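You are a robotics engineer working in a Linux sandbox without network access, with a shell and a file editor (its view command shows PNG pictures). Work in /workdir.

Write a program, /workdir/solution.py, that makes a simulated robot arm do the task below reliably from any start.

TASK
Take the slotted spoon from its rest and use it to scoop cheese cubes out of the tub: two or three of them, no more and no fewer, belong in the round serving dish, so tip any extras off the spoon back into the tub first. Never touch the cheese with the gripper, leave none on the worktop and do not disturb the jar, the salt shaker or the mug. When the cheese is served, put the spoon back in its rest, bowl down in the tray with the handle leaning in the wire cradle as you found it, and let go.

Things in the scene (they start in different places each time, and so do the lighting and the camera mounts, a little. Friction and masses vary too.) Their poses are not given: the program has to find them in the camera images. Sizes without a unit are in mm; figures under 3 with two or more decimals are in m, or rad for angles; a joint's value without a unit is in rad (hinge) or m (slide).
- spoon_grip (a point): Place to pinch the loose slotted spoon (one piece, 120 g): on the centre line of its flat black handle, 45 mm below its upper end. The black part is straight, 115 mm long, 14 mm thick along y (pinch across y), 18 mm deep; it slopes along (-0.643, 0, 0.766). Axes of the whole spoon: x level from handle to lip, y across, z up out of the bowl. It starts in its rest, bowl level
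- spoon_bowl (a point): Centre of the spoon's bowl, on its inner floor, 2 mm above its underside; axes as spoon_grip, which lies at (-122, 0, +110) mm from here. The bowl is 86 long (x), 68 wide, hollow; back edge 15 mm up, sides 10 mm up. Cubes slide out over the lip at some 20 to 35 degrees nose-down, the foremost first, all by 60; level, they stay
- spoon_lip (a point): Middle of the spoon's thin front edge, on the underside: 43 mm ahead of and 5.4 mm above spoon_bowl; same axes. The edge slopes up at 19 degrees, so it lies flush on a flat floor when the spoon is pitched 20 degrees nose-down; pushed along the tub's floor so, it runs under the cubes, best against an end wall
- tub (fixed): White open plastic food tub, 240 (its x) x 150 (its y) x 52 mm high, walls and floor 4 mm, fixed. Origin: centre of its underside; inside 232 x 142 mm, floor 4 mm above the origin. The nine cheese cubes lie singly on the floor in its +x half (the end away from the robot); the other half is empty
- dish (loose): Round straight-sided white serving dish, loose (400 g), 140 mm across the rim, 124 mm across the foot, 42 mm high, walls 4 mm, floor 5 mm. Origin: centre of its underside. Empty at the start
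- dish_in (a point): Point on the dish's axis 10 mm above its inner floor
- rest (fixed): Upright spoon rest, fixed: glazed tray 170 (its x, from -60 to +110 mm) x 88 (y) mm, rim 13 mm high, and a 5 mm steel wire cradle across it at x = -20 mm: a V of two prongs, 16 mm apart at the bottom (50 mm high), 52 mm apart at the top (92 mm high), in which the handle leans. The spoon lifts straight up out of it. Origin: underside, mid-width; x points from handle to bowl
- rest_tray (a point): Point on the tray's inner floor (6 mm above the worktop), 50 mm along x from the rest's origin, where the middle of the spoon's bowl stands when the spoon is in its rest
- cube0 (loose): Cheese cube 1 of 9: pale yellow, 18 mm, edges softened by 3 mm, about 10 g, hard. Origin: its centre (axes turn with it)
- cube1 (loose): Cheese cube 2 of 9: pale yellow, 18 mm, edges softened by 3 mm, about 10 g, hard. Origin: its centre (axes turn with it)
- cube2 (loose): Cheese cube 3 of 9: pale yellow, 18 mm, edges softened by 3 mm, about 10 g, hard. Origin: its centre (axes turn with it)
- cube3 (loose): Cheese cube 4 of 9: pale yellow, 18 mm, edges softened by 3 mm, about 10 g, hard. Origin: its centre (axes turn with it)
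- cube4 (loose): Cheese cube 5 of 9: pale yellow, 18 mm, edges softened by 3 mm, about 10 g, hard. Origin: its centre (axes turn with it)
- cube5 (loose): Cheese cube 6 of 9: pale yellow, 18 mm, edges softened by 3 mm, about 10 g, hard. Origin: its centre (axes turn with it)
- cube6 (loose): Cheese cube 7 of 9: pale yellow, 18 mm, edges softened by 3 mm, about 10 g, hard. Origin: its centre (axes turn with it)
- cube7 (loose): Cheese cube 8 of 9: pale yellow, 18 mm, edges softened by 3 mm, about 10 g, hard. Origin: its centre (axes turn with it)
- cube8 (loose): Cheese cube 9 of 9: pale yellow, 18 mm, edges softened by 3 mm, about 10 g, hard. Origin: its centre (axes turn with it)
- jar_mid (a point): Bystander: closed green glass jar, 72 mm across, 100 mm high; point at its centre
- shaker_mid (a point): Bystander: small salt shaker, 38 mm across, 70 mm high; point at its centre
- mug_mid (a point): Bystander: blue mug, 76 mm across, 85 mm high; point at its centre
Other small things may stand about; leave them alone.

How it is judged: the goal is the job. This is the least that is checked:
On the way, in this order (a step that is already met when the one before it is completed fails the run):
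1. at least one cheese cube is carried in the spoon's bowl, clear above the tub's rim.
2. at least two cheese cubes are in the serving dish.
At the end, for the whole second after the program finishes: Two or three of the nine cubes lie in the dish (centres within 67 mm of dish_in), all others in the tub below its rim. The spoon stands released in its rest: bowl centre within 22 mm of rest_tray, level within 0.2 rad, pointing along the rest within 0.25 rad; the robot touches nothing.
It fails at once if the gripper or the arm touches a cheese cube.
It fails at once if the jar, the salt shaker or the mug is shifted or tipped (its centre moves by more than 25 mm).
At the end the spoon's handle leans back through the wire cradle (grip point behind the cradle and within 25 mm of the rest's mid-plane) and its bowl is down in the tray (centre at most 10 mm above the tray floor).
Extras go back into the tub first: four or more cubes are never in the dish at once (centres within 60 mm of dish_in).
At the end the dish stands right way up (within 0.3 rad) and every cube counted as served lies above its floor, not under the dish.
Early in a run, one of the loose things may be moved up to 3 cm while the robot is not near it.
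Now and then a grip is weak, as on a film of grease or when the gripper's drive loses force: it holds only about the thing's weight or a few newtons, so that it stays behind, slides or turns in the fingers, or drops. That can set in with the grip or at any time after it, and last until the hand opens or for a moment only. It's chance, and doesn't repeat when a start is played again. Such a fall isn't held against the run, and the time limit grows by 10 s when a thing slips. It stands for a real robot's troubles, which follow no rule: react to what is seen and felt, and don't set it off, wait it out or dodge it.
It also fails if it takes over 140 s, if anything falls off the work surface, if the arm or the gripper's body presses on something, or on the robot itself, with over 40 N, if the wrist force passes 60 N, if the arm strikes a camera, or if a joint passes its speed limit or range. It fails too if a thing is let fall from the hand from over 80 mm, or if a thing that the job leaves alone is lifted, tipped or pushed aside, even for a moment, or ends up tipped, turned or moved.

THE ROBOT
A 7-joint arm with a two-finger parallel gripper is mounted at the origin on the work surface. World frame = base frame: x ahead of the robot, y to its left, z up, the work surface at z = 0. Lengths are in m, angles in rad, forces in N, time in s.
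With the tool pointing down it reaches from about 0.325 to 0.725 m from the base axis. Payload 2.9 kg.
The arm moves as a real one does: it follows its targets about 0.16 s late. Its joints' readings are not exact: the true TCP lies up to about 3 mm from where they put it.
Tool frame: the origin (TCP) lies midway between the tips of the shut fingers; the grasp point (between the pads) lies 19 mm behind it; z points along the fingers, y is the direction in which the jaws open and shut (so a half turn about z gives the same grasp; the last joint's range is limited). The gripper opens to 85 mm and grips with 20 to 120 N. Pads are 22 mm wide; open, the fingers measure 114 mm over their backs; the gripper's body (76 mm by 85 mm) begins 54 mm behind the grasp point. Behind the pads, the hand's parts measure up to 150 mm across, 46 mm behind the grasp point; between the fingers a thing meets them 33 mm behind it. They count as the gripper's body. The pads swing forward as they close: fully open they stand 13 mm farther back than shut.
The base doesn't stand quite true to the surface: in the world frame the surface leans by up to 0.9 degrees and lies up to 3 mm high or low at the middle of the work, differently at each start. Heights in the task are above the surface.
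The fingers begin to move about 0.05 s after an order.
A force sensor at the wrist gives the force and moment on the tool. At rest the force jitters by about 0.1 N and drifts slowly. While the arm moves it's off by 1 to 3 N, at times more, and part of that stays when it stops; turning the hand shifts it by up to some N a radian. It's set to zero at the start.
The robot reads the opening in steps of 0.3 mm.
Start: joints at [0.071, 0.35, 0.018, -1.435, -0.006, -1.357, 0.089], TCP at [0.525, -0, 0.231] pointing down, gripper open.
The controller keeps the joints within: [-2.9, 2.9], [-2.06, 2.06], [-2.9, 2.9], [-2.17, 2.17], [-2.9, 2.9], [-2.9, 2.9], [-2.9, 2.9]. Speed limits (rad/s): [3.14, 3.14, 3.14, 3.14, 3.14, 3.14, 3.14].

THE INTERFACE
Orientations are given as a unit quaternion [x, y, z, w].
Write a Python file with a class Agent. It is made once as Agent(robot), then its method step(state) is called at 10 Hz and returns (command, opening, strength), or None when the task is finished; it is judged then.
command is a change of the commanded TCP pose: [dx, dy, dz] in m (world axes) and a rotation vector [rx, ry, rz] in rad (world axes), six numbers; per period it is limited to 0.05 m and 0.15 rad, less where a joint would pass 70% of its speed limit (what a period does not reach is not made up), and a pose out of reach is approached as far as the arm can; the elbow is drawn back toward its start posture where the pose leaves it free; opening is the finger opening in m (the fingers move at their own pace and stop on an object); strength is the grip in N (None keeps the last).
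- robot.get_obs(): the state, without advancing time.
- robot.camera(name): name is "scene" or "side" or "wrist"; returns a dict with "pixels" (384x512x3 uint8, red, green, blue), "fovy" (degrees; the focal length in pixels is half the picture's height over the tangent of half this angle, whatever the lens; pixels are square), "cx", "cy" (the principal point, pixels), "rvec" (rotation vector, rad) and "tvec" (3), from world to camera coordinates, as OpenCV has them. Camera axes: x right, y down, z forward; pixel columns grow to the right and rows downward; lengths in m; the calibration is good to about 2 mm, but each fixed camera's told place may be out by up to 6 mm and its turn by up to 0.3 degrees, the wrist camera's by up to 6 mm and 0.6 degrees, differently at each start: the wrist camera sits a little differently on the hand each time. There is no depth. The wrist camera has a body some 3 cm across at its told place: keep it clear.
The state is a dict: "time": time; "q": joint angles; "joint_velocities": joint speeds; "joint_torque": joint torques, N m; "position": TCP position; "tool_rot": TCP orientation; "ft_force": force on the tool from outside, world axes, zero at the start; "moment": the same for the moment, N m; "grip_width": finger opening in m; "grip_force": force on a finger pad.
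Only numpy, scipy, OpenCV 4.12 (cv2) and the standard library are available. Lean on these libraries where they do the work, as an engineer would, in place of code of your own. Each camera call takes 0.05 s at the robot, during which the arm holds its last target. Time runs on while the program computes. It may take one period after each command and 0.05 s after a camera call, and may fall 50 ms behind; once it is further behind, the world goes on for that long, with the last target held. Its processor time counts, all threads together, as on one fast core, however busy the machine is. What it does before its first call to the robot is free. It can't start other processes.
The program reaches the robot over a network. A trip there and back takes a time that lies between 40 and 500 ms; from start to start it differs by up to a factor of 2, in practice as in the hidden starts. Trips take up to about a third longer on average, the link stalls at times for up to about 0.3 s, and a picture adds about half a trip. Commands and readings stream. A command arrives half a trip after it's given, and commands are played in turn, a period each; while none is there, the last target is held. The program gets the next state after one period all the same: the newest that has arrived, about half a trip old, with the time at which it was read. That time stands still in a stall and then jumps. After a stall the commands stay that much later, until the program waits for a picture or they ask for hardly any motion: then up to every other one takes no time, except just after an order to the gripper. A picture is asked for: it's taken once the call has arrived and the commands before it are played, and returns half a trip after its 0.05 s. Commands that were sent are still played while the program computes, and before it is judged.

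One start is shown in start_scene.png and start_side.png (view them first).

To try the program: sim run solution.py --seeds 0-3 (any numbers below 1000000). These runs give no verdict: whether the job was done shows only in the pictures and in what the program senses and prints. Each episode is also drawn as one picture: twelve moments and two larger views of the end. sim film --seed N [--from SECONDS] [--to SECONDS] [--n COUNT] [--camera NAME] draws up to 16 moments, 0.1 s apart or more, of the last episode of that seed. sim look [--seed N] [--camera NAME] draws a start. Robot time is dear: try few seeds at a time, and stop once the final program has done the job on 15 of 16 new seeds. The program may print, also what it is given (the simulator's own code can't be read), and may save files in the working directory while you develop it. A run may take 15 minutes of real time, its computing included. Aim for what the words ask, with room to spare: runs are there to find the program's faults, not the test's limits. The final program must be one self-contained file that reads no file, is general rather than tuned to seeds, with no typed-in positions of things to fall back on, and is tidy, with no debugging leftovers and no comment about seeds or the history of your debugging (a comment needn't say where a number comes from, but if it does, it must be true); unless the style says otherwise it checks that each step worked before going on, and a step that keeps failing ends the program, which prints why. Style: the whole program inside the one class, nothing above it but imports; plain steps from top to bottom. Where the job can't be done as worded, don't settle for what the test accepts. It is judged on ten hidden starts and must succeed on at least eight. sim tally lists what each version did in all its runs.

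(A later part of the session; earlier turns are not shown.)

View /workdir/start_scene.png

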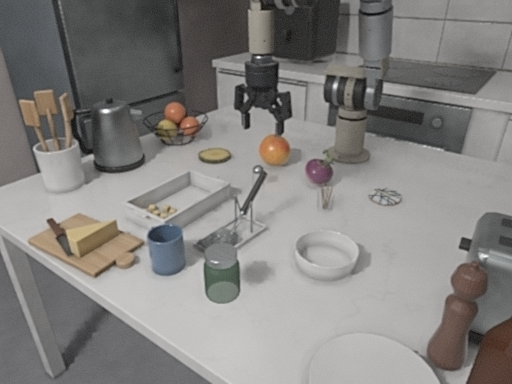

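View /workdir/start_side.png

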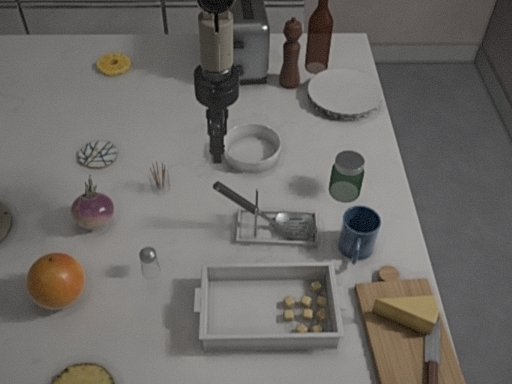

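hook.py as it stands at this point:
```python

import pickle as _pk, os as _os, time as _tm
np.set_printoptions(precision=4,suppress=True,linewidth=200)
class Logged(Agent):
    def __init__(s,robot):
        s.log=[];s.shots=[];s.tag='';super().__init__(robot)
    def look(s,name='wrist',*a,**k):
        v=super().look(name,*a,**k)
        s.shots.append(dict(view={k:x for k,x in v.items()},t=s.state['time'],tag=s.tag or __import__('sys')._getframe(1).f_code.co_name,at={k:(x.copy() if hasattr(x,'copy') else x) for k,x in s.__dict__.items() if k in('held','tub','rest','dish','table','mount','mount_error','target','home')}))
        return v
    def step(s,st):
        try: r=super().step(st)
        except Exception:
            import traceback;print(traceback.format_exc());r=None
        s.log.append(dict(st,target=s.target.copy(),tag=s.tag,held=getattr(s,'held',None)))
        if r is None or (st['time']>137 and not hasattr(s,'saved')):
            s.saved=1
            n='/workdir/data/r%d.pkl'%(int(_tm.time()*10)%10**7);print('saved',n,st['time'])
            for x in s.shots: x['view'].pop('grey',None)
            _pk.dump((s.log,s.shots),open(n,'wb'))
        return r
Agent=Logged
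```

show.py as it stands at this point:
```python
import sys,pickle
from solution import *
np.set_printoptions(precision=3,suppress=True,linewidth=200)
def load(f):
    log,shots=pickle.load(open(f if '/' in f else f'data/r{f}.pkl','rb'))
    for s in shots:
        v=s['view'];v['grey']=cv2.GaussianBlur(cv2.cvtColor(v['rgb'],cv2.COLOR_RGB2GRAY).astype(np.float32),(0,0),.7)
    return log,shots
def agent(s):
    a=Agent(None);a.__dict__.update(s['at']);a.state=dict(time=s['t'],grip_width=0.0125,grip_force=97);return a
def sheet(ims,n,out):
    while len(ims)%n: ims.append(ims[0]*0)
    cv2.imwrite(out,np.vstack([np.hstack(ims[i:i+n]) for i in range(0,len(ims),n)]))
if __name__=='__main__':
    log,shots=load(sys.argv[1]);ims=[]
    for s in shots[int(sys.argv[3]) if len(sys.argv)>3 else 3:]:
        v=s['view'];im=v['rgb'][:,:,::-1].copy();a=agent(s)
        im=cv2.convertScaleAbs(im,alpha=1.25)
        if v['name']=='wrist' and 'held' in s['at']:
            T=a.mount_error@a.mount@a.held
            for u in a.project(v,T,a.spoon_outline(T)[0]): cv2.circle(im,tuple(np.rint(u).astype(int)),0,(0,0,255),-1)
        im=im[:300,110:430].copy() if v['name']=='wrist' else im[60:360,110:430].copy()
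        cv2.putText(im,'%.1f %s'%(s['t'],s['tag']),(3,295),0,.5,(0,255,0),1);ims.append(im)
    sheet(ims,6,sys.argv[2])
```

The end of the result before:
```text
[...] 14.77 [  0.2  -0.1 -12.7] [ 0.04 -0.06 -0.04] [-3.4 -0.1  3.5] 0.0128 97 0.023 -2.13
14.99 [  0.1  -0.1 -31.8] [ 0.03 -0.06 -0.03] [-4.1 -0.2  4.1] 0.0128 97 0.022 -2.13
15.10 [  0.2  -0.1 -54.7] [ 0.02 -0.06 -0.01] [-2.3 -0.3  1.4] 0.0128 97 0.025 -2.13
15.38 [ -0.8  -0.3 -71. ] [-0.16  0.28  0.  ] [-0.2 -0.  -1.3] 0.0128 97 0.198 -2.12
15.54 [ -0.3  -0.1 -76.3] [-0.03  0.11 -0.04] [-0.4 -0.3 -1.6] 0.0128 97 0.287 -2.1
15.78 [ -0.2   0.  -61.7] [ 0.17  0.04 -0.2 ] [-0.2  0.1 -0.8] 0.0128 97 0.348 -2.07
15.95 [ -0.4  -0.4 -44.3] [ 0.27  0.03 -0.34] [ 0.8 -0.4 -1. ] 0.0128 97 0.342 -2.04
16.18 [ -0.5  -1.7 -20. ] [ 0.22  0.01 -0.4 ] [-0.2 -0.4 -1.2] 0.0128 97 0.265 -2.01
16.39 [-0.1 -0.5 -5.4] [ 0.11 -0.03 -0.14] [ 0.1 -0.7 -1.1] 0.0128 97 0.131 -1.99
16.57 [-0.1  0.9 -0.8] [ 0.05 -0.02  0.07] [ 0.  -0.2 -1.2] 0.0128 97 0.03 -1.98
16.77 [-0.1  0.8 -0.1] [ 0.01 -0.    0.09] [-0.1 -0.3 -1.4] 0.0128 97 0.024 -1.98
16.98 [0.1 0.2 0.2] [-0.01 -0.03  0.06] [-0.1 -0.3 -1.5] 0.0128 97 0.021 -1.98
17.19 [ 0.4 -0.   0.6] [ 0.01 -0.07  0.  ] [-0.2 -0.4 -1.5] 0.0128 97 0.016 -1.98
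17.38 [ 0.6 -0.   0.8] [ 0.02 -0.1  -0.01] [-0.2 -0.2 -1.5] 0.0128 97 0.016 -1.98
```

```bash
cd /workdir; cat > solution.py <<'E'
import cv2
import numpy as np
from scipy.ndimage import map_coordinates
from scipy.optimize import least_squares
from scipy.spatial.transform import Rotation


class Agent:
    """Serves two or three cheese cubes with the slotted spoon and puts the spoon back.

    The job is a generator that yields one motion command per control period.
    Poses are 4x4 matrices, lengths are in m; a spoon's pitch is in degrees, nose-down.
    """

    DEG = np.pi / 180
    GRIP = np.array([-0.122, 0.0, 0.110])       # these four in the spoon's frame
    HANDLE = np.array([-0.643, 0.0, 0.766])
    LIP = np.array([0.043, 0.0, 0.0054])
    PINCH = GRIP + 0.018 * HANDLE               # high enough to keep the handle's end off the palm
    PADS = np.array([0.0, 0.0, -0.019])         # grasp point in the tool frame
    NEAREST, FARTHEST = 0.387, 0.775            # usable distances from shoulder to wrist
    HIGH = 0.19                                 # lip height at which even a dangling spoon clears everything
    FIRM, GENTLE = 100.0, 20.0                  # grip forces
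    LAST_SCOOP = 100.0                          # a later scoop leaves no time to put the spoon back

    class Slip(Exception):
        """The spoon has moved in the fingers or left them."""

    class Failure(Exception):
        """The job cannot be finished."""

    def __init__(self, robot):
        self.robot = robot
        self.opening, self.strength = 0.085, self.FIRM
        self.mount_error, self.table = np.eye(4), np.eye(4)
        self.holding = False
        self.served = 0
        self.build_models()
        self.steps = self.job()

    def step(self, state):
        self.state = state
        try:
            if self.holding and state["grip_width"] < 0.007:
                self.holding = False
                return self.steps.throw(self.Slip("the spoon left the fingers")), self.opening, self.strength
            return next(self.steps), self.opening, self.strength
        except StopIteration:
            return None
        except self.Failure as reason:
            self.say(f"stopped: {reason}")
            return None

    def say(self, text):
        print(f"{self.state['time']:5.1f} s: {text}")

    # ------------------------------------------------------------------ the job

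    def job(self):
        yield from self.survey()
        slipped = False
        for _ in range(5):
            try:
                if slipped:
                    yield from self.recover()
                    slipped = False
                if self.more_to_serve():
                    yield from self.take_spoon()
                    while self.more_to_serve():
                        load = yield from self.scoop()
                        load = yield from self.tip_extras(load)
                        if load:
                            yield from self.pour()
                    yield from self.put_spoon_back()
                yield from self.check_spoon_rests()
                break
            except self.Slip as what:
                self.say(what)
                slipped = True
        else:
            raise self.Failure("the spoon keeps slipping")
        if self.served not in (2, 3):
            raise self.Failure(f"the dish holds {self.served} cubes and there is no way left to mend that")
        self.say(f"done: {self.served} cubes served, spoon back in its rest")

    def more_to_serve(self):
        return self.served < 2 and self.state["time"] < self.LAST_SCOOP

    def survey(self):
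        """Find tub, rest and dish, and how the wrist camera and the worktop really lie."""
        self.target = self.tool()
        first = self.look()
        self.mount = first["told"] @ self.tool()
        for height in (0.37, 0.41, 0.33):
            yield from self.move(self.viewpoint(np.eye(4), 0.50, 0, height))
            yield from self.wait(5)
            views = [self.look()]
            found = {name: self.find_rim(views[0], name) for name in self.rims}
            self.state = self.robot.get_obs()
            self.target = self.tool()
            if any(place is None for place in found.values()):
                continue
            for name in ("rest", "tub"):
                yield from self.move(self.viewpoint(self.on_table(found[name]), -0.07, 0, 0.27))
                yield from self.wait(3)
                views.append(self.look())
            if self.calibrate(first, views, found):
                return
        raise self.Failure("cannot make out the tub, the rest and the dish")

    def take_spoon(self):
        """Pinch the handle, and check after a short lift that the spoon has come along."""
        for _ in range(4):
            self.opening, self.strength = 0.05, self.FIRM
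            self.home = yield from self.locate_spoon()
            grasp = self.grasp_for(self.home)
            yield from self.move(grasp @ self.pose((0, 0, -0.075)), speed=0.1)
            yield from self.move(grasp, speed=0.1)
            yield from self.settle()
            self.opening = 0.0
            yield from self.wait(11)
            self.held = np.linalg.inv(self.tool()) @ self.home
            if 0.010 < self.state["grip_width"] < 0.016:
                yield from self.move(self.pose((0, 0, 0.025)) @ grasp, speed=0.06)
                yield from self.wait(3)
                view = self.look()
                if self.state["grip_width"] > 0.010 and self.sits_firm(view):
                    self.holding = True
                    yield from self.move_spoon(self.spoon_at(self.rest, 0.13, 0, self.HIGH, 0))
                    return
                self.strength = self.GENTLE
                yield from self.move(grasp, speed=0.04)
            self.say("the grip did not hold, trying again")
            yield from self.release()
        raise self.Failure("cannot get a grip on the spoon")

    def scoop(self):
        """Push the spoon along the tub's floor to the end wall and lift; returns the cubes caught."""
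        cubes = yield from self.look_into(self.tub, 0.065, (-0.110, 0.110, 0.065), 0.013)
        if len(cubes) == 0:
            raise self.Failure("no cheese to be seen in the tub")
        self.lane, start = self.choose_lane(cubes)

        yield from self.move_spoon(self.spoon_at(self.tub, start, self.lane, 0.12, 20))
        yield from self.move_spoon(self.spoon_at(self.tub, start, self.lane, 0.030, 20), speed=0.15)
        yield from self.wait(3)
        self.check_grip()
        unloaded = self.state["ft_force"][2]
        yield from self.move_spoon(self.spoon_at(self.tub, start, self.lane, 0.011, 20), speed=0.04)
        touched = yield from self.lower_until_touch(0.016, unloaded)
        floor = self.apply(np.linalg.inv(self.tub) @ self.tool() @ self.held, self.LIP)[2]
        if not touched or floor > 0.011:
            self.say("the lip did not come down on the tub's floor")
            yield from self.move_spoon(self.spoon_at(self.tub, start, self.lane, self.HIGH, 0))
            return 0

        height = floor - 0.0003
        yield from self.move_spoon(self.spoon_at(self.tub, start, self.lane, height, 20))
        yield from self.wait(4)
        for x in np.r_[np.arange(start, 0.095, 0.0035), np.linspace(0.096, 0.113, 9), [0.113] * 6]:
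            height += 0.00001 * np.clip(self.state["ft_force"][2] - unloaded - 3.5, -4, 10)
            yield self.command(self.spoon_at(self.tub, x, self.lane, height, 20) @ np.linalg.inv(self.held))
        yield from self.move_spoon(self.spoon_at(self.tub, 0.111, self.lane, height + 0.022, 0), spin=0.35)
        return (yield from self.seat_and_count())

    def seat_and_count(self):
        """Raise the nose so that the cubes slide back into the hollow of the bowl, and count them."""
        yield from self.move_spoon(self.spoon_at(self.tub, 0.095, 0.6 * self.lane, 0.13, -12), speed=0.12, spin=0.4)
        yield from self.wait(5)
        load = len(self.cubes_on_spoon(self.check_grip()))
        self.say(f"{load} on the spoon")
        return load

    def tip_extras(self, load):
        """Tilt over the tub a little at a time until no more are left than the dish may take."""
        for _ in range(3):
            if self.served + load <= 3:
                return load
            yield from self.move_spoon(self.spoon_at(self.tub, 0.05, 0.6 * self.lane, 0.036, 14), speed=0.12)
            for pitch in np.arange(17, 50, 1.5):
                yield from self.move_spoon(self.spoon_at(self.tub, 0.05, 0.6 * self.lane, 0.034, pitch))
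                yield from self.wait(2)
                if self.served + len(self.cubes_on_spoon(self.look())) <= 3:
                    break
            yield from self.move_spoon(self.spoon_at(self.tub, 0.05, 0.6 * self.lane, 0.045, 8), spin=1.0)
            load = yield from self.seat_and_count()
        if self.served + load > 3:
            raise self.Failure("the extra cubes will not come off the spoon")
        return load

    def pour(self):
        """Carry the cubes to the dish, count them once more, slide them in and count the dish."""
        yaw = self.pouring_yaw()
        yield from self.move_spoon(self.spoon_at(self.dish @ self.pose(r=(0, 0, yaw)), 0.025, 0, 0.13, 0), speed=0.25)
        yield from self.wait(4)
        view = self.check_grip()
        load = len(self.cubes_on_spoon(view))
        if self.served + load > 3:
            load = yield from self.seat_and_count()
            if (yield from self.tip_extras(max(load, 4))):
                yield from self.pour()
            return
        self.locate_dish(view)
        dish = self.dish @ self.pose(r=(0, 0, self.pouring_yaw()))
        yield from self.move_spoon(self.spoon_at(dish, 0.015, 0, 0.065, 8), speed=0.15)
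        yield from self.move_spoon(self.spoon_at(dish, 0.012, 0, 0.034, 18), speed=0.08)
        for pitch in (45, 60):
            yield from self.move_spoon(self.spoon_at(dish, -0.012, 0, 0.030, pitch), spin=0.4)
            yield from self.wait(5)
            if len(self.cubes_on_spoon(self.look(), reach=0.025)) == 0:
                break
        yield from self.move_spoon(self.spoon_at(dish, -0.012, 0, 0.075, pitch))
        yield from self.move_spoon(self.spoon_at(dish, 0.0, 0, self.HIGH, 10), spin=0.9)
        expected = self.served + load
        self.served = len((yield from self.look_into(self.dish, 0.02, (-0.056, 0.056, 0.056), 0.014)))
        self.say(f"{self.served} in the dish" + ("" if self.served == expected else f", but {expected} were expected"))

    def put_spoon_back(self):
        """Lower the spoon to where it was found until it touches, and let go."""
        yield from self.move_spoon(self.spoon_at(self.rest, 0.12, 0, self.HIGH, 0))
        yield from self.move_spoon(self.pose((0, 0, 0.07)) @ self.home)
        yield from self.wait(3)
        self.check_grip()
        unloaded = self.state["ft_force"][2]
        yield from self.move_spoon(self.pose((0, 0, 0.006)) @ self.home, speed=0.07)
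        yield from self.lower_until_touch(0.010, unloaded)
        yield from self.release()

    def check_spoon_rests(self):
        spoon = yield from self.locate_spoon()
        offset = np.linalg.inv(self.rest) @ spoon
        bowl = offset[:3, 3] - (0.05, 0, 0.006)
        if np.linalg.norm(bowl) > 0.021 or offset[2, 2] < np.cos(0.19):
            raise self.Failure("the spoon does not lie properly in its rest")

    def recover(self):
        """After a slip, get the spoon back into its rest and see what has become of the cheese."""
        pads = self.apply(self.tool(), self.PADS)
        yield from self.move(self.pose((0, 0, max(0.32 - pads[2], 0))) @ self.target, speed=0.15)
        if self.state["grip_width"] < 0.007:
            raise self.Failure("the spoon fell")
        yield from self.lay_turned_spoon()
        yield from self.move(self.viewpoint(self.dish, -0.09, 0, 0.27))
        yield from self.wait(3)
        view = self.look()
        self.locate_dish(view)
        self.served = len(self.find_cubes(view, self.camera(view) @ self.dish, (-0.056, 0.056, 0.056), 0.014))

    def lay_turned_spoon(self):
        """Stand the spoon on its lip in the tray and let it pivot in the fingers back into the cradle."""
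        upright = self.grasp_for(self.rest @ self.pose((0.05, 0, 0.008)))
        hand = self.pose(self.apply(self.rest, np.array([0.02, 0, 0.32])) - self.apply(upright, self.PADS)) @ upright
        yield from self.move(hand, speed=0.2)
        yield from self.wait(8)
        self.held = self.find_spoon_in_hand(self.look())
        pinch = self.apply(np.linalg.inv(self.held), self.PADS)
        first, last = (self.pitch_of(np.linalg.inv(self.rest) @ spoon) for spoon in (hand @ self.held, self.home))
        along = np.linspace(-0.043, 0.043, 21)
        underside = np.c_[along, 0 * along, 0.0074 * (along / 0.043) ** 2 - 0.002]

        def hand_for(pitch, clearance):
            spoon = self.pose((np.interp(pitch, (last, 20), (0.105, 0.085)), 0, 0), (0, pitch * self.DEG, 0)) @ self.pose(-self.LIP)
            spoon[2, 3] += 0.006 + clearance - self.apply(spoon, underside)[:, 2].min()
            return self.pose(self.apply(self.rest @ spoon, pinch) - self.apply(hand, self.PADS)) @ hand

        yield from self.move(hand_for(first, 0.09))
        unloaded = self.state["ft_force"][2]
        yield from self.move(hand_for(first, 0.012), speed=0.1)
        self.strength = self.GENTLE
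        yield from self.lower_until_touch(0.018, unloaded, speed=0.008)
        for pitch in np.linspace(first, last, int(abs(first - last) / 1.5) + 2):
            yield self.command(hand_for(pitch, 0.0))
        yield from self.wait(4)
        yield from self.release()

    # ------------------------------------------------------------------ shared steps

    def release(self):
        self.holding = False
        self.opening = 0.05
        yield from self.wait(9)
        if self.state["grip_width"] < 0.02:
            yield from self.wait(10)
        yield from self.move(self.target @ self.pose((0, 0, -0.075)), speed=0.15)

    def locate_spoon(self):
        """Pose of the spoon in its rest, from two wrist pictures taken well apart."""
        inward = -np.sign(self.rest[1, 3])
        for side in (inward, -inward):
            yield from self.move(self.viewpoint(self.rest, -0.07, 0.11 * side, 0.24))
            yield from self.wait(3)
            views = [self.look()]
            usual = self.rest @ self.pose((0.06, 0, 0.008), (0, -5 * self.DEG, 0))
            yield from self.move(self.grasp_for(usual) @ self.pose((0, 0, -0.085)))
            yield from self.wait(4)
            spoon = self.find_spoon_in_rest(views + [self.look()])
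            if spoon is not None:
                return spoon
        raise self.Failure("the spoon is not to be seen in its rest")

    def look_into(self, frame, ahead, region, height):
        """Cubes in the tub or the dish, seen past the side of the spoon."""
        here = self.apply(np.linalg.inv(frame) @ self.target @ self.held, self.LIP)
        side = np.sign(here[1]) if abs(here[1]) > 0.1 else np.sign(self.rest[1, 3] - frame[1, 3])
        yield from self.move_spoon(self.spoon_at(frame, ahead, 0.135 * side, self.HIGH, 0))
        yield from self.wait(3)
        view = self.check_grip()
        return self.find_cubes(view, self.camera(view) @ frame, region, height)

    def check_grip(self):
        """Take a wrist picture, make sure the spoon sits as it did, and hand the picture on."""
        view = self.look()
        if not self.sits_firm(view):
            raise self.Slip("the spoon has turned in the fingers")
        return view

    def choose_lane(self, cubes):
        """The line along the tub most likely to catch the number wanted, and where to start on it."""
        best = None
        for lane in np.linspace(-0.031, 0.031, 32):
            aside = np.abs(cubes[:, 1] - lane)
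            odds = np.array([1.0])
            for chance in 1 / (1 + np.exp((aside - 0.026) / 0.003)):
                odds = np.convolve(odds, (1 - chance, chance))
            total = self.served + np.arange(len(odds))
            worth = np.select([total == self.served, total < 2, total <= 3], [0.0, 0.4, 1.0], 0.4)
            start = np.clip(cubes[aside < 0.046, 0].min(initial=1) - 0.024, -0.02, 0.06)
            beneath = (aside < 0.044) & (np.abs(cubes[:, 0] - (start - 0.025)) < 0.038)
            score = odds @ worth - beneath.sum()
            if best is None or score > best[0]:
                best = (score, lane, start)
        print("lane", best, cubes.T)
        return best[1:]

    def pouring_yaw(self):
        """The least turn of the spoon that keeps the steepest pour within reach."""
        for yaw in sorted(np.arange(-80, 81, 5) * self.DEG, key=abs):
            spoon = self.spoon_at(self.dish @ self.pose(r=(0, 0, yaw)), -0.012, 0, 0.075, 60)
            if self.stretch(spoon @ np.linalg.inv(self.held)) < self.FARTHEST:
                return yaw
        raise self.Failure("the dish is out of reach")

    def grasp_for(self, spoon):
        """Tool pose on the handle, leaning back so that the wrist camera sees the whole bowl."""
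        for lean in np.arange(21, 9, -1) * self.DEG:
            grasp = spoon @ self.pose(self.PINCH, (0, -lean, 0)) @ self.pose(r=(np.pi, 0, 0)) @ self.pose(-self.PADS)
            if self.stretch(grasp) > self.NEAREST:
                break
        return grasp

    def viewpoint(self, frame, x, y, z):
        return frame @ self.pose((x, y, z), (0, -15 * self.DEG, 0)) @ self.pose(r=(np.pi, 0, 0))

    def spoon_at(self, frame, x, y, z, pitch):
        """Pose of the spoon with its lip at a point of a frame, pointing along that frame's x."""
        return frame @ self.pose((x, y, z), (0, pitch * self.DEG, 0)) @ self.pose(-self.LIP)

    # ------------------------------------------------------------------ motion

    def tool(self):
        return self.pose(self.state["position"], Rotation.from_quat(self.state["tool_rot"]).as_rotvec())

    def stretch(self, tool):
        """Distance from the shoulder to the wrist."""
        return np.linalg.norm(self.apply(tool, np.array([0, 0, -0.313])) - (0, 0, 0.228))

    def command(self, goal):
        change = np.r_[goal[:3, 3] - self.target[:3, 3], self.turn(self.target, goal)]
        self.target = goal
        return change

    def wait(self, periods):
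        for _ in range(periods):
            yield np.zeros(6)

    def settle(self):
        """Wait for the arm to reach its target, and make up what it has lost on the way."""
        for _ in range(18):
            if np.linalg.norm(self.state["position"] - self.target[:3, 3]) < 0.001:
                return
            yield np.zeros(6)
        goal, self.target = self.target, self.tool()
        yield from self.move(goal)
        yield from self.wait(6)

    def move(self, goal, speed=0.3, spin=0.8, pivot=np.zeros(3)):
        """Smooth move in which the pivot, a point of the tool frame, runs straight."""
        while self.stretch(goal) < self.NEAREST and goal[2, 3] > 0.15:
            goal = self.pose((0, 0, 0.005)) @ goal
        start, end = self.target @ self.pose(pivot), goal @ self.pose(pivot)
        shift, turn = end[:3, 3] - start[:3, 3], self.turn(start, end)
        distance = np.linalg.norm(shift)
        seconds = max(1.5 * distance / speed, 1.5 * np.linalg.norm(turn) / spin, 2.2 * np.sqrt(distance), 0.1)
        for u in np.linspace(0, 1, int(np.ceil(seconds * 10)) + 1)[1:]:
            u = u * u * (3 - 2 * u)
            now = self.pose(r=u * turn) @ start
            now[:3, 3] = start[:3, 3] + u * shift
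            yield self.command(now @ self.pose(-pivot))

    def move_spoon(self, goal, speed=0.3, spin=0.7):
        yield from self.move(goal @ np.linalg.inv(self.held), speed, spin, self.apply(self.held, self.LIP))

    def lower_until_touch(self, depth, unloaded, speed=0.004):
        """Creep down until the wrist feels contact, then take back the overshoot."""
        steps = int(depth / speed * 10)
        for k in range(steps + 7):
            if self.state["ft_force"][2] - unloaded > 2.0:
                yield self.command(self.pose((0, 0, self.state["position"][2] - self.target[2, 3])) @ self.target)
                return True
            yield self.command(self.pose((0, 0, -0.1 * speed * (k < steps))) @ self.target)
        return False

    # ------------------------------------------------------------------ finding things

    def look(self):
        shot = self.robot.camera("wrist")
        focal = shot["pixels"].shape[0] / 2 / np.tan(shot["fovy"] * self.DEG / 2)
        grey = cv2.cvtColor(shot["pixels"], cv2.COLOR_RGB2GRAY).astype(np.float32)
        return {"rgb": shot["pixels"], "grey": cv2.GaussianBlur(grey, (0, 0), 0.7),
                "K": np.array([[focal, 0, shot["cx"]], [0, focal, shot["cy"]], [0, 0, 1]]),
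                "told": self.pose(shot["tvec"], shot["rvec"]),
                "rows": 255}                    # the fingers are in the way below this row

    def camera(self, view):
        return self.mount_error @ view["told"]

    def on_table(self, place):
        return self.table @ self.pose((place[0], place[1], 0), (0, 0, place[2]))

    def find_rim(self, view, name, near=None):
        """Rough (x, y, yaw) of a rim, by matching edge directions in a plan view of the work area."""
        points, along, _ = self.rims[name]
        cell, x_max, y_max = 0.002, 0.80, 0.42
        plane = (self.camera(view) @ self.table @ self.pose((0, 0, points[0, 2])))[:3, [0, 1, 3]]
        warp = view["K"] @ plane @ [[0, -cell, x_max], [-cell, 0, y_max], [0, 0, 1]]
        plan = cv2.warpPerspective(view["grey"], warp, (420, 220), flags=cv2.INTER_LINEAR | cv2.WARP_INVERSE_MAP,
                                   borderMode=cv2.BORDER_REPLICATE)
        slope = -np.dstack(np.gradient(plan))
        slope /= np.linalg.norm(slope, axis=2, keepdims=True) + 3
        places = np.dstack(np.meshgrid(x_max - cell * np.arange(220), y_max - cell * np.arange(420), indexing="ij"))
        allowed = None if near is None else (np.linalg.norm(places - near, axis=2) < 0.05).astype(np.uint8)
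        best, place = 0.2, None
        for yaw in [0.0] if name == "dish" else np.arange(-30, 31, 2) * self.DEG:
            turn = self.pose(r=(0, 0, yaw))
            cells = np.rint(75 - self.apply(turn, points)[:, :2] / cell).astype(int)
            tangent = self.apply(turn, along)
            kernel = np.zeros((151, 151, 2), np.float32)
            kernel[cells[:, 0], cells[:, 1]] = np.c_[tangent[:, 1], -tangent[:, 0]] / len(points)
            match = sum(cv2.filter2D(slope[..., k], -1, kernel[..., k], borderType=cv2.BORDER_CONSTANT) for k in (0, 1))
            _, score, _, (column, row) = cv2.minMaxLoc(match, allowed)
            if score > best:
                best, place = score, np.r_[places[row, column], yaw]
        print(name, round(best, 2), place)
        return place

    def calibrate(self, first, views, found):
        """Fit camera mount, worktop, tub and rest together to the finger pads and the rims."""
        def mount(x):
            return self.pose(x[:3], x[3:6])

        def table(x):
            return self.pose((0.55, 0, x[6]), (x[7], x[8], 0)) @ self.pose((-0.55, 0, 0))

        def thing(x, k):
            return table(x) @ self.pose((x[9 + 3 * k], x[10 + 3 * k], 0), (0, 0, x[11 + 3 * k]))

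        fingers = dict(first, rows=380)
        shifts = self.grid(np.s_[-10:11, -10:11, -9:10:3, :1, :1, :1])
        shift = shifts[self.contrast(fingers, self.poses(shifts) @ self.mount, self.pads, 50).argmax()]
        outlines = [(fingers, lambda x: mount(x) @ self.mount, lambda _: self.pads)]
        outlines += [(view, lambda x, view=view, k=k: mount(x) @ view["told"] @ thing(x, k), lambda _, name=name: self.rims[name])
                     for k, name in enumerate(("tub", "rest")) for view in views]
        prior = np.r_[np.zeros(9), found["tub"], found["rest"]]
        sigma = np.r_[[0.004] * 3, [0.008] * 3, 0.003, 0.008, 0.008, [0.05, 0.05, 0.2] * 2]
        moved = -(views[0]["told"][:3, :3].T @ shift[:3])[:2]
        x, share = self.fit(outlines, prior + np.r_[shift, 0, 0, 0, moved, 0, moved, 0], prior, sigma, (5, 3, 2))
        print("cal", x, share)
        if min(share[0], share[1:4].max(), share[4:].max()) < 0.55:
            return False
        self.mount_error, self.table = mount(x), table(x)
        self.tub, self.rest = thing(x, 0), thing(x, 1) @ self.pose((-0.025, 0, 0))
        self.dish = self.on_table(found["dish"])
        return True

    def locate_dish(self, view):
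        """The dish is loose, so it is looked for afresh around where it last stood."""
        place = self.find_rim(view, "dish", self.dish[:2, 3])
        if place is None:
            raise self.Failure("the dish is no longer to be seen")
        self.dish = self.on_table(place)

    def find_spoon_in_rest(self, views):
        def spoon(x):
            return self.rest @ self.pose((0.05 + x[0], x[1], 0.008 + x[2]), x[3:])

        guesses = self.grid(np.s_[-16:21:3, -6:7:3, :1, :1, -14:13:2, -8:9:2])
        spoons = spoon(np.zeros(6)) @ self.poses(guesses)
        score = sum(self.contrast(view, self.camera(view) @ spoons, self.handle_outline(self.camera(view) @ spoon(np.zeros(6))), 60)
                    for view in views)
        outlines = [(view, lambda x, view=view: self.camera(view) @ spoon(x), self.handle_outline) for view in views]
        x, share = self.fit(outlines, guesses[score.argmax()], np.zeros(6), np.r_[0.02, 0.004, 0.001, 0.02, 0.15, 0.05], (5, 3, 2))
        print("spoon", x, share)
        return spoon(x) if share.min() > 0.55 else None

    def shifted_in_hand(self, change):
        """The spoon's pose in the tool frame after a shift and a turn about the grasp point."""
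        pivot = self.pose(self.apply(np.linalg.inv(self.held), self.PADS))
        return self.held @ pivot @ change @ np.linalg.inv(pivot)

    def find_spoon_in_hand(self, view):
        """Search every way the spoon can turn and slide between the pads."""
        eye = self.mount_error @ self.mount
        guesses = self.grid(np.s_[-6:7:3, :1, -24:13:4, :1, -20:75:0.5, :1])
        guesses[:, 0] += guesses[:, 2] * self.HANDLE[0] / self.HANDLE[2]
        guesses[:, :3] = Rotation.from_rotvec(guesses[:, 3:]).apply(guesses[:, :3])
        seen = eye @ self.shifted_in_hand(self.poses(guesses))
        score = self.contrast(view, seen, self.spoon_outline(eye @ self.held), 20) - 2 * np.linalg.norm(guesses[:, :3], axis=1)
        start = guesses[score.argmax()]
        outline = (view, lambda x: eye @ self.shifted_in_hand(self.pose(x[:3], x[3:])), self.spoon_outline)
        x, share = self.fit([outline], start, start, np.r_[0.001, 0.001, 0.001, 0.01, 0.03, 0.01], (3, 2))
        print("hand %.1f" % self.state["time"], (x * [1000, 1000, 1000, 57.3, 57.3, 57.3]).round(1), share, score.max().round(2))
        return self.shifted_in_hand(self.pose(x[:3], x[3:]))

    def sits_firm(self, view):
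        """Whether the spoon is still where it was in the hand; small turns are taken into its pose."""
        eye = self.mount_error @ self.mount
        now = self.find_spoon_in_hand(view)
        if np.linalg.norm(self.apply(now, self.LIP) - self.apply(self.held, self.LIP)) > 0.014:
            return False
        change = np.r_[0, 0, 0, 0, self.pitch_of(np.linalg.inv(self.held) @ now) * self.DEG, 0]
        outline = (view, lambda x: eye @ self.shifted_in_hand(self.pose(x[:3], x[3:])), self.spoon_outline)
        x, share = self.fit([outline], change, np.zeros(6), np.r_[0.0001, 0.0002, 0.0001, 0.002, 0.03, 0.002], (5, 2))
        print("   firm", (x * [1000, 1000, 1000, 57.3, 57.3, 57.3]).round(1), share)
        self.held = self.shifted_in_hand(self.pose(x[:3], x[3:]))
        return True

    def cubes_on_spoon(self, view, reach=0.036):
        return self.find_cubes(view, self.mount_error @ self.mount @ self.held, (-0.034, reach, 0.026), 0.012)

    def find_cubes(self, view, seen, region, height):
        """Centres of the fewest cubes whose outlines explain the yellow in a region (x from, x to, half width)."""
        rgb = cv2.GaussianBlur(view["rgb"].astype(np.float32), (0, 0), 0.8)
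        yellow = (rgb[..., :2].min(2) - rgb[..., 2]) / (rgb.mean(2) + 10) > 0.14
        cell, margin = 0.0015, 12
        x, y = (np.arange(low - margin * cell, high + margin * cell, cell) for low, high in (region[:2], (-region[2], region[2])))
        plane = np.dstack([*np.meshgrid(x, y, indexing="ij"), np.full((len(x), len(y)), height)])
        at = self.project(view, seen, plane).astype(np.float32)
        evidence = cv2.remap(2 * yellow.astype(np.float32) - 1, at, None, cv2.INTER_LINEAR)
        if evidence.max() <= 0:
            return np.zeros((0, 2))

        ray = plane[evidence > 0].mean(0) - np.linalg.inv(seen)[:3, 3]
        stamps = []
        for yaw in np.arange(0, 90, 15) * self.DEG:
            corners = self.apply(self.pose(r=(0, 0, yaw)), self.cube_solid)
            shadow = (corners - corners[:, 2:] * ray / ray[2])[:, 1::-1] / cell + margin
            fine = cv2.fillConvexPoly(np.zeros((8 * (2 * margin + 1),) * 2, np.float32),
                                      cv2.convexHull(np.rint(8 * shadow + 3.5).astype(np.int32)), 1.0)
            stamps.append(cv2.resize(fine, None, fx=1 / 8, fy=1 / 8, interpolation=cv2.INTER_AREA))

        def cover(cubes):
            covered = np.zeros_like(evidence)
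            for k, row, column in cubes:
                patch = covered[row:row + 2 * margin + 1, column:column + 2 * margin + 1]
                np.maximum(patch, stamps[k], out=patch)
            return covered

        def best_next(cubes):
            rest = np.minimum(evidence, evidence * (1 - cover(cubes)))
            gain = np.array([cv2.matchTemplate(rest, stamp, cv2.TM_CCORR) for stamp in stamps])
            return np.unravel_index(gain.argmax(), gain.shape)

        cubes, explained, gains = [], 0.0, []
        while len(cubes) < 9:
            trial = cubes + [best_next(cubes)]
            for _ in range(2 * len(trial)):
                trial = trial[1:] + [best_next(trial[1:])]
            total = (evidence * cover(trial)).sum() / stamps[0].sum()
            gains.append(total - explained)
            if total - explained < 0.3:
                break
            cubes, explained = trial, total
        print("   cubes", len(cubes), np.round(gains, 2))
        return np.array([plane[row + margin, column + margin, :2] for _, row, column in cubes]).reshape(-1, 2)

    # ------------------------------------------------------------------ edge fitting

    def project(self, view, seen, points):
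        pixels = self.apply(seen, points) @ view["K"].T
        return pixels[..., :2] / pixels[..., 2:]

    def edge_pixels(self, view, seen, outline):
        """Where an outline's points fall in the picture, their normals towards the bright side, and which show."""
        points, along, _ = outline
        at = self.project(view, seen, points)
        ahead = self.project(view, seen, points + 0.0005 * along) - at
        normal = ahead[..., ::-1] * (-1, 1) / (np.linalg.norm(ahead, axis=-1, keepdims=True) + 1e-9)
        return at, normal, ((at > 3) & (at < (view["grey"].shape[1] - 4, view["rows"]))).all(-1)

    @staticmethod
    def sample(view, at):
        return map_coordinates(view["grey"], (at[..., 1], at[..., 0]), order=1, mode="nearest")

    def contrast(self, view, seen, outline, strong):
        """How well an outline lies on edges of the picture, for each of many poses."""
        at, normal, visible = self.edge_pixels(view, seen, outline)
        rise = self.sample(view, at + 2 * normal) - self.sample(view, at - 2 * normal)
        return (np.tanh(np.where(outline[2], rise, np.abs(rise)) / strong) * visible).mean(-1)

    def fit(self, outlines, x, prior, sigma, reaches):
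        """Pull outlines (view, pose from x, shape from pose) onto edges within ever fewer pixels.

        Returns the parameters and, for each outline, the share of it that lies on an edge.
        """
        for reach in reaches:
            matches, totals = [], []
            offsets = np.arange(-reach - 1, reach + 1.1, 0.5)
            for view, seen, shape in outlines:
                points, _, signed = outline = shape(seen(x))
                at, normal, visible = self.edge_pixels(view, seen(x), outline)
                profile = self.sample(view, at[:, None] + offsets[:, None] * normal[:, None])
                rise = profile[:, 4:] - profile[:, :-4]
                rise = np.where(signed[:, None], rise, np.abs(rise))
                peak = rise.argmax(1)
                good = np.flatnonzero(visible & (rise.max(1) > 5) & (peak > 0) & (peak < rise.shape[1] - 1))
                a, b, c = (rise[good, peak[good] + k] for k in (-1, 0, 1))
                offset = offsets[2:-2][peak[good]] + 0.25 * (a - c) / np.minimum(a - 2 * b + c, -1e-6)
                matches.append((view, seen, points[good], normal[good], at[good] + offset[:, None] * normal[good]))
                totals.append(max(visible.sum(), len(points) / 3))

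            def misses(x):
                return [((self.project(view, seen(x), points) - edge) * normal).sum(1)
                        for view, seen, points, normal, edge in matches]

            for _ in range(2):
                weight = 0.7 / np.sqrt(1 + (np.concatenate(misses(x)) / (0.3 * reach)) ** 2)
                x = x + sigma * least_squares(
                    lambda d: np.r_[weight * np.concatenate(misses(x + sigma * d)), (x - prior) / sigma + d],
                    np.zeros(len(x)), max_nfev=4).x
        return x, np.array([(np.abs(miss) < 1.2).sum() / total for miss, total in zip(misses(x), totals)])

    # ------------------------------------------------------------------ shapes and poses

    def build_models(self):
        """An outline is points, their tangents, and whether the left side is known to be the darker."""
        def box(a, b, z):
            return np.array([[a, b, z], [-a, b, z], [-a, -b, z], [a, -b, z]])

        def rim(outer, inner):
            return self.join([self.edges(outer[::-1], 0.008), self.edges(inner, 0.008)])

        angle = np.arange(48) * np.pi / 24
        cos, sin = np.cos(angle), np.sin(angle)
        self.rims = {"tub": rim(box(0.125, 0.080, 0.052), box(0.116, 0.071, 0.052)),
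                     "rest": rim(box(0.085, 0.044, 0.013), box(0.0805, 0.0395, 0.013)),
                     "dish": rim(*(np.c_[r * cos, r * sin, np.full(48, 0.042)] for r in (0.070, 0.066)))}
        pad = np.array([[10, 50, -13], [10, 43.5, -13], [-10, 43.5, -13], [-10, 43.5, -38]]) / 1000
        self.pads = self.join([self.edges(side, 0.0015, closed=False) for side in (pad, pad[::-1] * (1, -1, 1))])
        u, v = (np.sign(t) * np.abs(t) ** (2 / 2.8) for t in (cos, sin))
        self.bowl_solid = np.c_[0.043 * u, 0.034 * v, 0.010 - 0.0045 * u]
        across = np.cross((0, 1, 0), self.HANDLE)
        section = [(a * y, b * z) for a in (-1, 1) for b in (-1, 1) for y, z in ((0.0065, 0.005), (0.004, 0.0085))]
        self.handle_solid = np.array([self.GRIP + s * self.HANDLE + (0, y, 0) + z * across
                                      for s in (-0.069, 0.043) for y, z in section])
        signs = np.array([(a, b, c) for a in (-1, 1) for b in (-1, 1) for c in (-1, 1)])
        self.cube_solid = np.vstack([signs * np.roll((0.009, 0.007, 0.007), k) for k in range(3)])

    def silhouette(self, seen, solid, signed):
        local = self.apply(seen, solid)
        hull = cv2.convexHull((1000 * local[:, :2] / local[:, 2:]).astype(np.float32), returnPoints=False)[:, 0]
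        return self.edges(solid[hull[::-1]], 0.005, signed=signed)

    def handle_outline(self, seen):
        return self.silhouette(seen, self.handle_solid, True)

    def spoon_outline(self, seen):
        return self.join([self.handle_outline(seen), self.silhouette(seen, self.bowl_solid, False)])

    @staticmethod
    def edges(corners, spacing, closed=True, signed=True):
        points, along = [], []
        for a, b in zip(corners if closed else corners[:-1], np.roll(corners, -1, 0)):
            length = np.linalg.norm(b - a)
            count = max(1, round(length / spacing))
            points += [a + (b - a) * (k + 0.5) / count for k in range(count)]
            along += [(b - a) / length] * count
        return np.array(points), np.array(along), np.full(len(points), signed)

    @staticmethod
    def join(outlines):
        return tuple(np.concatenate(column) for column in zip(*outlines))

    def grid(self, ranges):
        """All combinations of three shifts, given in mm, and three turns, given in degrees."""
        return np.mgrid[ranges].reshape(6, -1).T * np.repeat((0.001, self.DEG), 3)

    def pitch_of(self, pose):
        return np.arctan2(-pose[2, 0], pose[0, 0]) / self.DEG

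    @staticmethod
    def pose(p=(0, 0, 0), r=(0, 0, 0)):
        matrix = np.eye(4)
        matrix[:3, :3], matrix[:3, 3] = cv2.Rodrigues(np.array(r, float))[0], p
        return matrix

    @staticmethod
    def poses(rows):
        matrices = np.tile(np.eye(4), (len(rows), 1, 1))
        matrices[:, :3, :3], matrices[:, :3, 3] = Rotation.from_rotvec(rows[:, 3:]).as_matrix(), rows[:, :3]
        return matrices

    @staticmethod
    def apply(pose, points):
        shift = pose[:3, 3] if pose.ndim == 2 else pose[:, None, :3, 3]
        return points @ np.swapaxes(pose[..., :3, :3], -1, -2) + shift

    @staticmethod
    def turn(start, end):
        return Rotation.from_matrix(end[:3, :3] @ start[:3, :3].T).as_rotvec()
E
sed -i "s/def look(s,name='wrist',\*a,\*\*k):/def look(s,*a,**k):/; s/super().look(name,\*a,\*\*k)/super().look(*a,**k)/" hook.py
sed -i "s/v\['name'\]=='wrist'/v.get('name','wrist')=='wrist'/g" show.py
cat > off2.py <<'E'
from show import *
import time
for f in ('2182577','2182688'):
    log,shots=load(f);h0=shots[5]['at']['held']
    a=agent(shots[5]);v=shots[2]['view'];t=time.process_time();print(a.find_cubes(v,a.camera(v)@a.tub,(-.11,.11,.065),.013).T,time.process_time()-t)
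    a.find_spoon_in_rest([shots[3]['view'],shots[4]['view']])
    for s in shots[5:22]:
        if s['view']['name']!='wrist':continue
        a.state['time']=s['t'];t=time.process_time();r=a.sits_firm(s['view']);t1=time.process_time();a.cubes_on_spoon(s['view'])
    print(t1-t,time.process_time()-t1)
E
OMP_NUM_THREADS=1 OPENBLAS_NUM_THREADS=1 python3 off2.py
```

```text
   cubes 9 [0.94 0.93 0.86 0.8  0.78 0.72 0.66 0.61 0.57]
[[ 0.072  0.072  0.097  0.099  0.09   0.096  0.04   0.052  0.043]
 [-0.012  0.013  0.015 -0.014 -0.047  0.045 -0.015 -0.045  0.016]] 0.08098879999999997
spoon [ 0.011 -0.001  0.    -0.016 -0.08   0.01 ] [0.771 0.9  ]
hand 15.9 [ 2.9  0.2 -4.1 -0.4 -0.7 -0.1] [0.739] 0.66
   firm [ 0. -0. -0. -0. -1. -0.] [0.586]
hand 20.6 [ 0.4 -0.  -4.1 -0.1 -0.9  0.1] [0.773] 0.63
   firm [ 0.   0.1 -0.   0.  -0.5  0. ] [0.678]
hand 27.2 [ 0.1  0.2 -0.3 -0.  -0.5  0. ] [0.701] 0.63
   firm [ 0.   0.1 -0.   0.  -0.6  0. ] [0.75]
   cubes 0 [-0.36]
hand 28.4 [ 0.3  0.1 -0.3 -0.   0.4  0. ] [0.713] 0.58
   firm [ 0.   0.  -0.  -0.   0.2 -0. ] [0.701]
   cubes 1 [0.85 0.14]
hand 29.7 [ 0.1  0.1 -0.3 -0.  -0.1 -0.1] [0.816] 0.61
   firm [ 0.   0.  -0.  -0.  -0.2 -0. ] [0.802]
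   cubes 2 [0.93 0.32 0.02]
hand 31.3 [ 0.3 -0.3 -3.8  0.   0.2  0.1] [0.69] 0.57
   firm [ 0.  0. -0.  0. -0.  0.] [0.674]
   cubes 3 [0.91 0.72 0.67 0.09]
hand 33.8 [ 0.2  0.2 -0.3 -0.1  1.  -0.1] [0.782] 0.66
   firm [ 0.   0.1 -0.  -0.   0.9 -0. ] [0.77]
   cubes 3 [0.9  0.73 0.63 0.  ]
hand 35.6 [ 0.3 -0.3 -4.   0.  -0.8 -0. ] [0.667] 0.64
   firm [ 0.  -0.  -0.  -0.  -0.5  0. ] [0.621]
   cubes 3 [ 0.79  0.57  0.49 -0.02]
hand 38.0 [ 17.2  -0.4 -22.1  -0.1   6.3   0.1] [0.459] 0.64
   cubes 3 [0.83 0.65 0.67 0.  ]
hand 39.1 [ 20.1  -0.4 -22.4   0.    6.6   0.2] [0.51] 0.64
   cubes 3 [ 0.85  0.67  0.69 -0.  ]
hand 40.2 [ 20.1  -0.4 -22.4   0.    6.6   0.2] [0.52] 0.64
   cubes 3 [ 0.83  0.7   0.68 -0.  ]
hand 41.2 [ 20.3  -0.4 -22.8  -0.    7.    0.2] [0.55] 0.65
   cubes 3 [0.86 0.58 0.56 0.  ]
hand 42.3 [ 5.6  0.2 -4.3 -0.4  1.8 -0.1] [0.756] 0.65
   firm [-0.  -0.1 -0.  -0.   1.2 -0. ] [0.523]
   cubes 1 [ 0.51 -0.03]
hand 43.4 [ 3.3 -0.1 -4.3 -0.2 -0.1  0.1] [0.727] 0.7
   firm [ 0.  -0.  -0.  -0.  -0.4  0. ] [0.644]
   cubes 0 [-0.71]
hand 44.4 [ 3.3 -0.2 -8.  -0.2 -0.2  0. ] [0.708] 0.7
   firm [ 0. -0. -0.  0. -0.  0.] [0.552]
   cubes 0 [-0.73]
0.2035790369999999 0.013353810999999993
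   cubes 9 [0.9  0.87 0.83 0.77 0.72 0.69 0.59 0.59 0.49]
[[ 0.073  0.099  0.07   0.094  0.081  0.099  0.043  0.039  0.03 ]
 [-0.015 -0.015  0.012 -0.044  0.049  0.013 -0.015  0.016 -0.047]] 0.07743895999999939
spoon [ 0.013 -0.001  0.    -0.013 -0.129  0.011] [0.886 0.938]
hand 17.8 [ 5.3  0.4 -0.3 -0.2  1.  -0.1] [0.733] 0.66
   firm [ 0. -0. -0. -0.  0. -0.] [0.663]
hand 22.1 [  4.4  -0.5 -11.9   0.   -0.9  -0. ] [0.767] 0.63
   firm [ 0.   0.  -0.   0.  -0.5  0. ] [0.632]
hand 29.8 [ 2.7  0.2 -0.1 -0.1  0.2 -0.1] [0.693] 0.64
   firm [ 0.  -0.  -0.  -0.  -0.4 -0. ] [0.655]
   cubes 0 [-0.42]
hand 31.1 [ 2.7  0.5  3.5 -0.2  0.9 -0. ] [0.625] 0.61
   firm [ 0.   0.  -0.  -0.   0.2 -0. ] [0.598]
   cubes 1 [0.82 0.01]
hand 32.4 [ 2.6  0.5  3.6 -0.2  0.9 -0.1] [0.659] 0.62
   firm [ 0.  -0.  -0.   0.   0.4  0. ] [0.57]
   cubes 2 [0.99 0.46 0.08]
hand 34.2 [ 15.    0.3 -12.9  -0.3   3.5  -0.2] [0.646] 0.57
   cubes 2 [0.8  0.65 0.1 ]
hand 36.8 [ 0.5 -0.  -3.8  0.1 -0.5 -0. ] [0.839] 0.66
   firm [ 0.   0.1 -0.   0.  -0.2  0. ] [0.793]
   cubes 2 [ 0.81  0.51 -0.03]
hand 38.9 [ 2.7  0.3  3.5 -0.2  1.5  0.1] [0.784] 0.65
   firm [ 0.  -0.1 -0.  -0.   0.4 -0. ] [0.709]
   cubes 2 [ 0.73  0.52 -0.04]
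hand 41.5 [ 0.6  0.  -0.4 -0.  -0.3  0.1] [0.69] 0.64
   firm [ 0.   0.  -0.   0.  -0.4  0. ] [0.644]
   cubes 2 [ 0.78  0.56 -0.  ]
hand 42.6 [ 23.   -0.1 -26.8  -0.2   6.5   0. ] [0.539] 0.63
   cubes 2 [ 0.83  0.61 -0.02]
hand 43.7 [ 20.4  -0.1 -22.3  -0.    5.9   0.2] [0.51] 0.65
   cubes 2 [ 0.85  0.52 -0.01]
hand 45.0 [ 1.1 -0.2 -8.1 -0.1 -0.9 -0.2] [0.682] 0.66
   firm [ 0.   0.  -0.   0.  -0.3  0. ] [0.575]
   cubes 1 [0.82 0.27]
hand 46.0 [  3.9  -0.4 -11.8   0.   -0.    0. ] [0.767] 0.69
   firm [ 0.   0.  -0.   0.   0.5  0. ] [0.609]
   cubes 0 [-0.3]
hand 47.2 [ 6.1 -0.1 -8.  -0.1  0.7  0.1] [0.767] 0.7
   firm [ 0.   0.  -0.   0.   0.1  0. ] [0.686]
   cubes 0 [-0.26]
hand 48.3 [ 6.2  0.1 -4.3 -0.1  1.1  0.1] [0.744] 0.71
   firm [ 0.  -0.  -0.  -0.   0.1 -0. ] [0.651]
   cubes 0 [-0.27]
0.19106506699999937 0.012965790000000865
```

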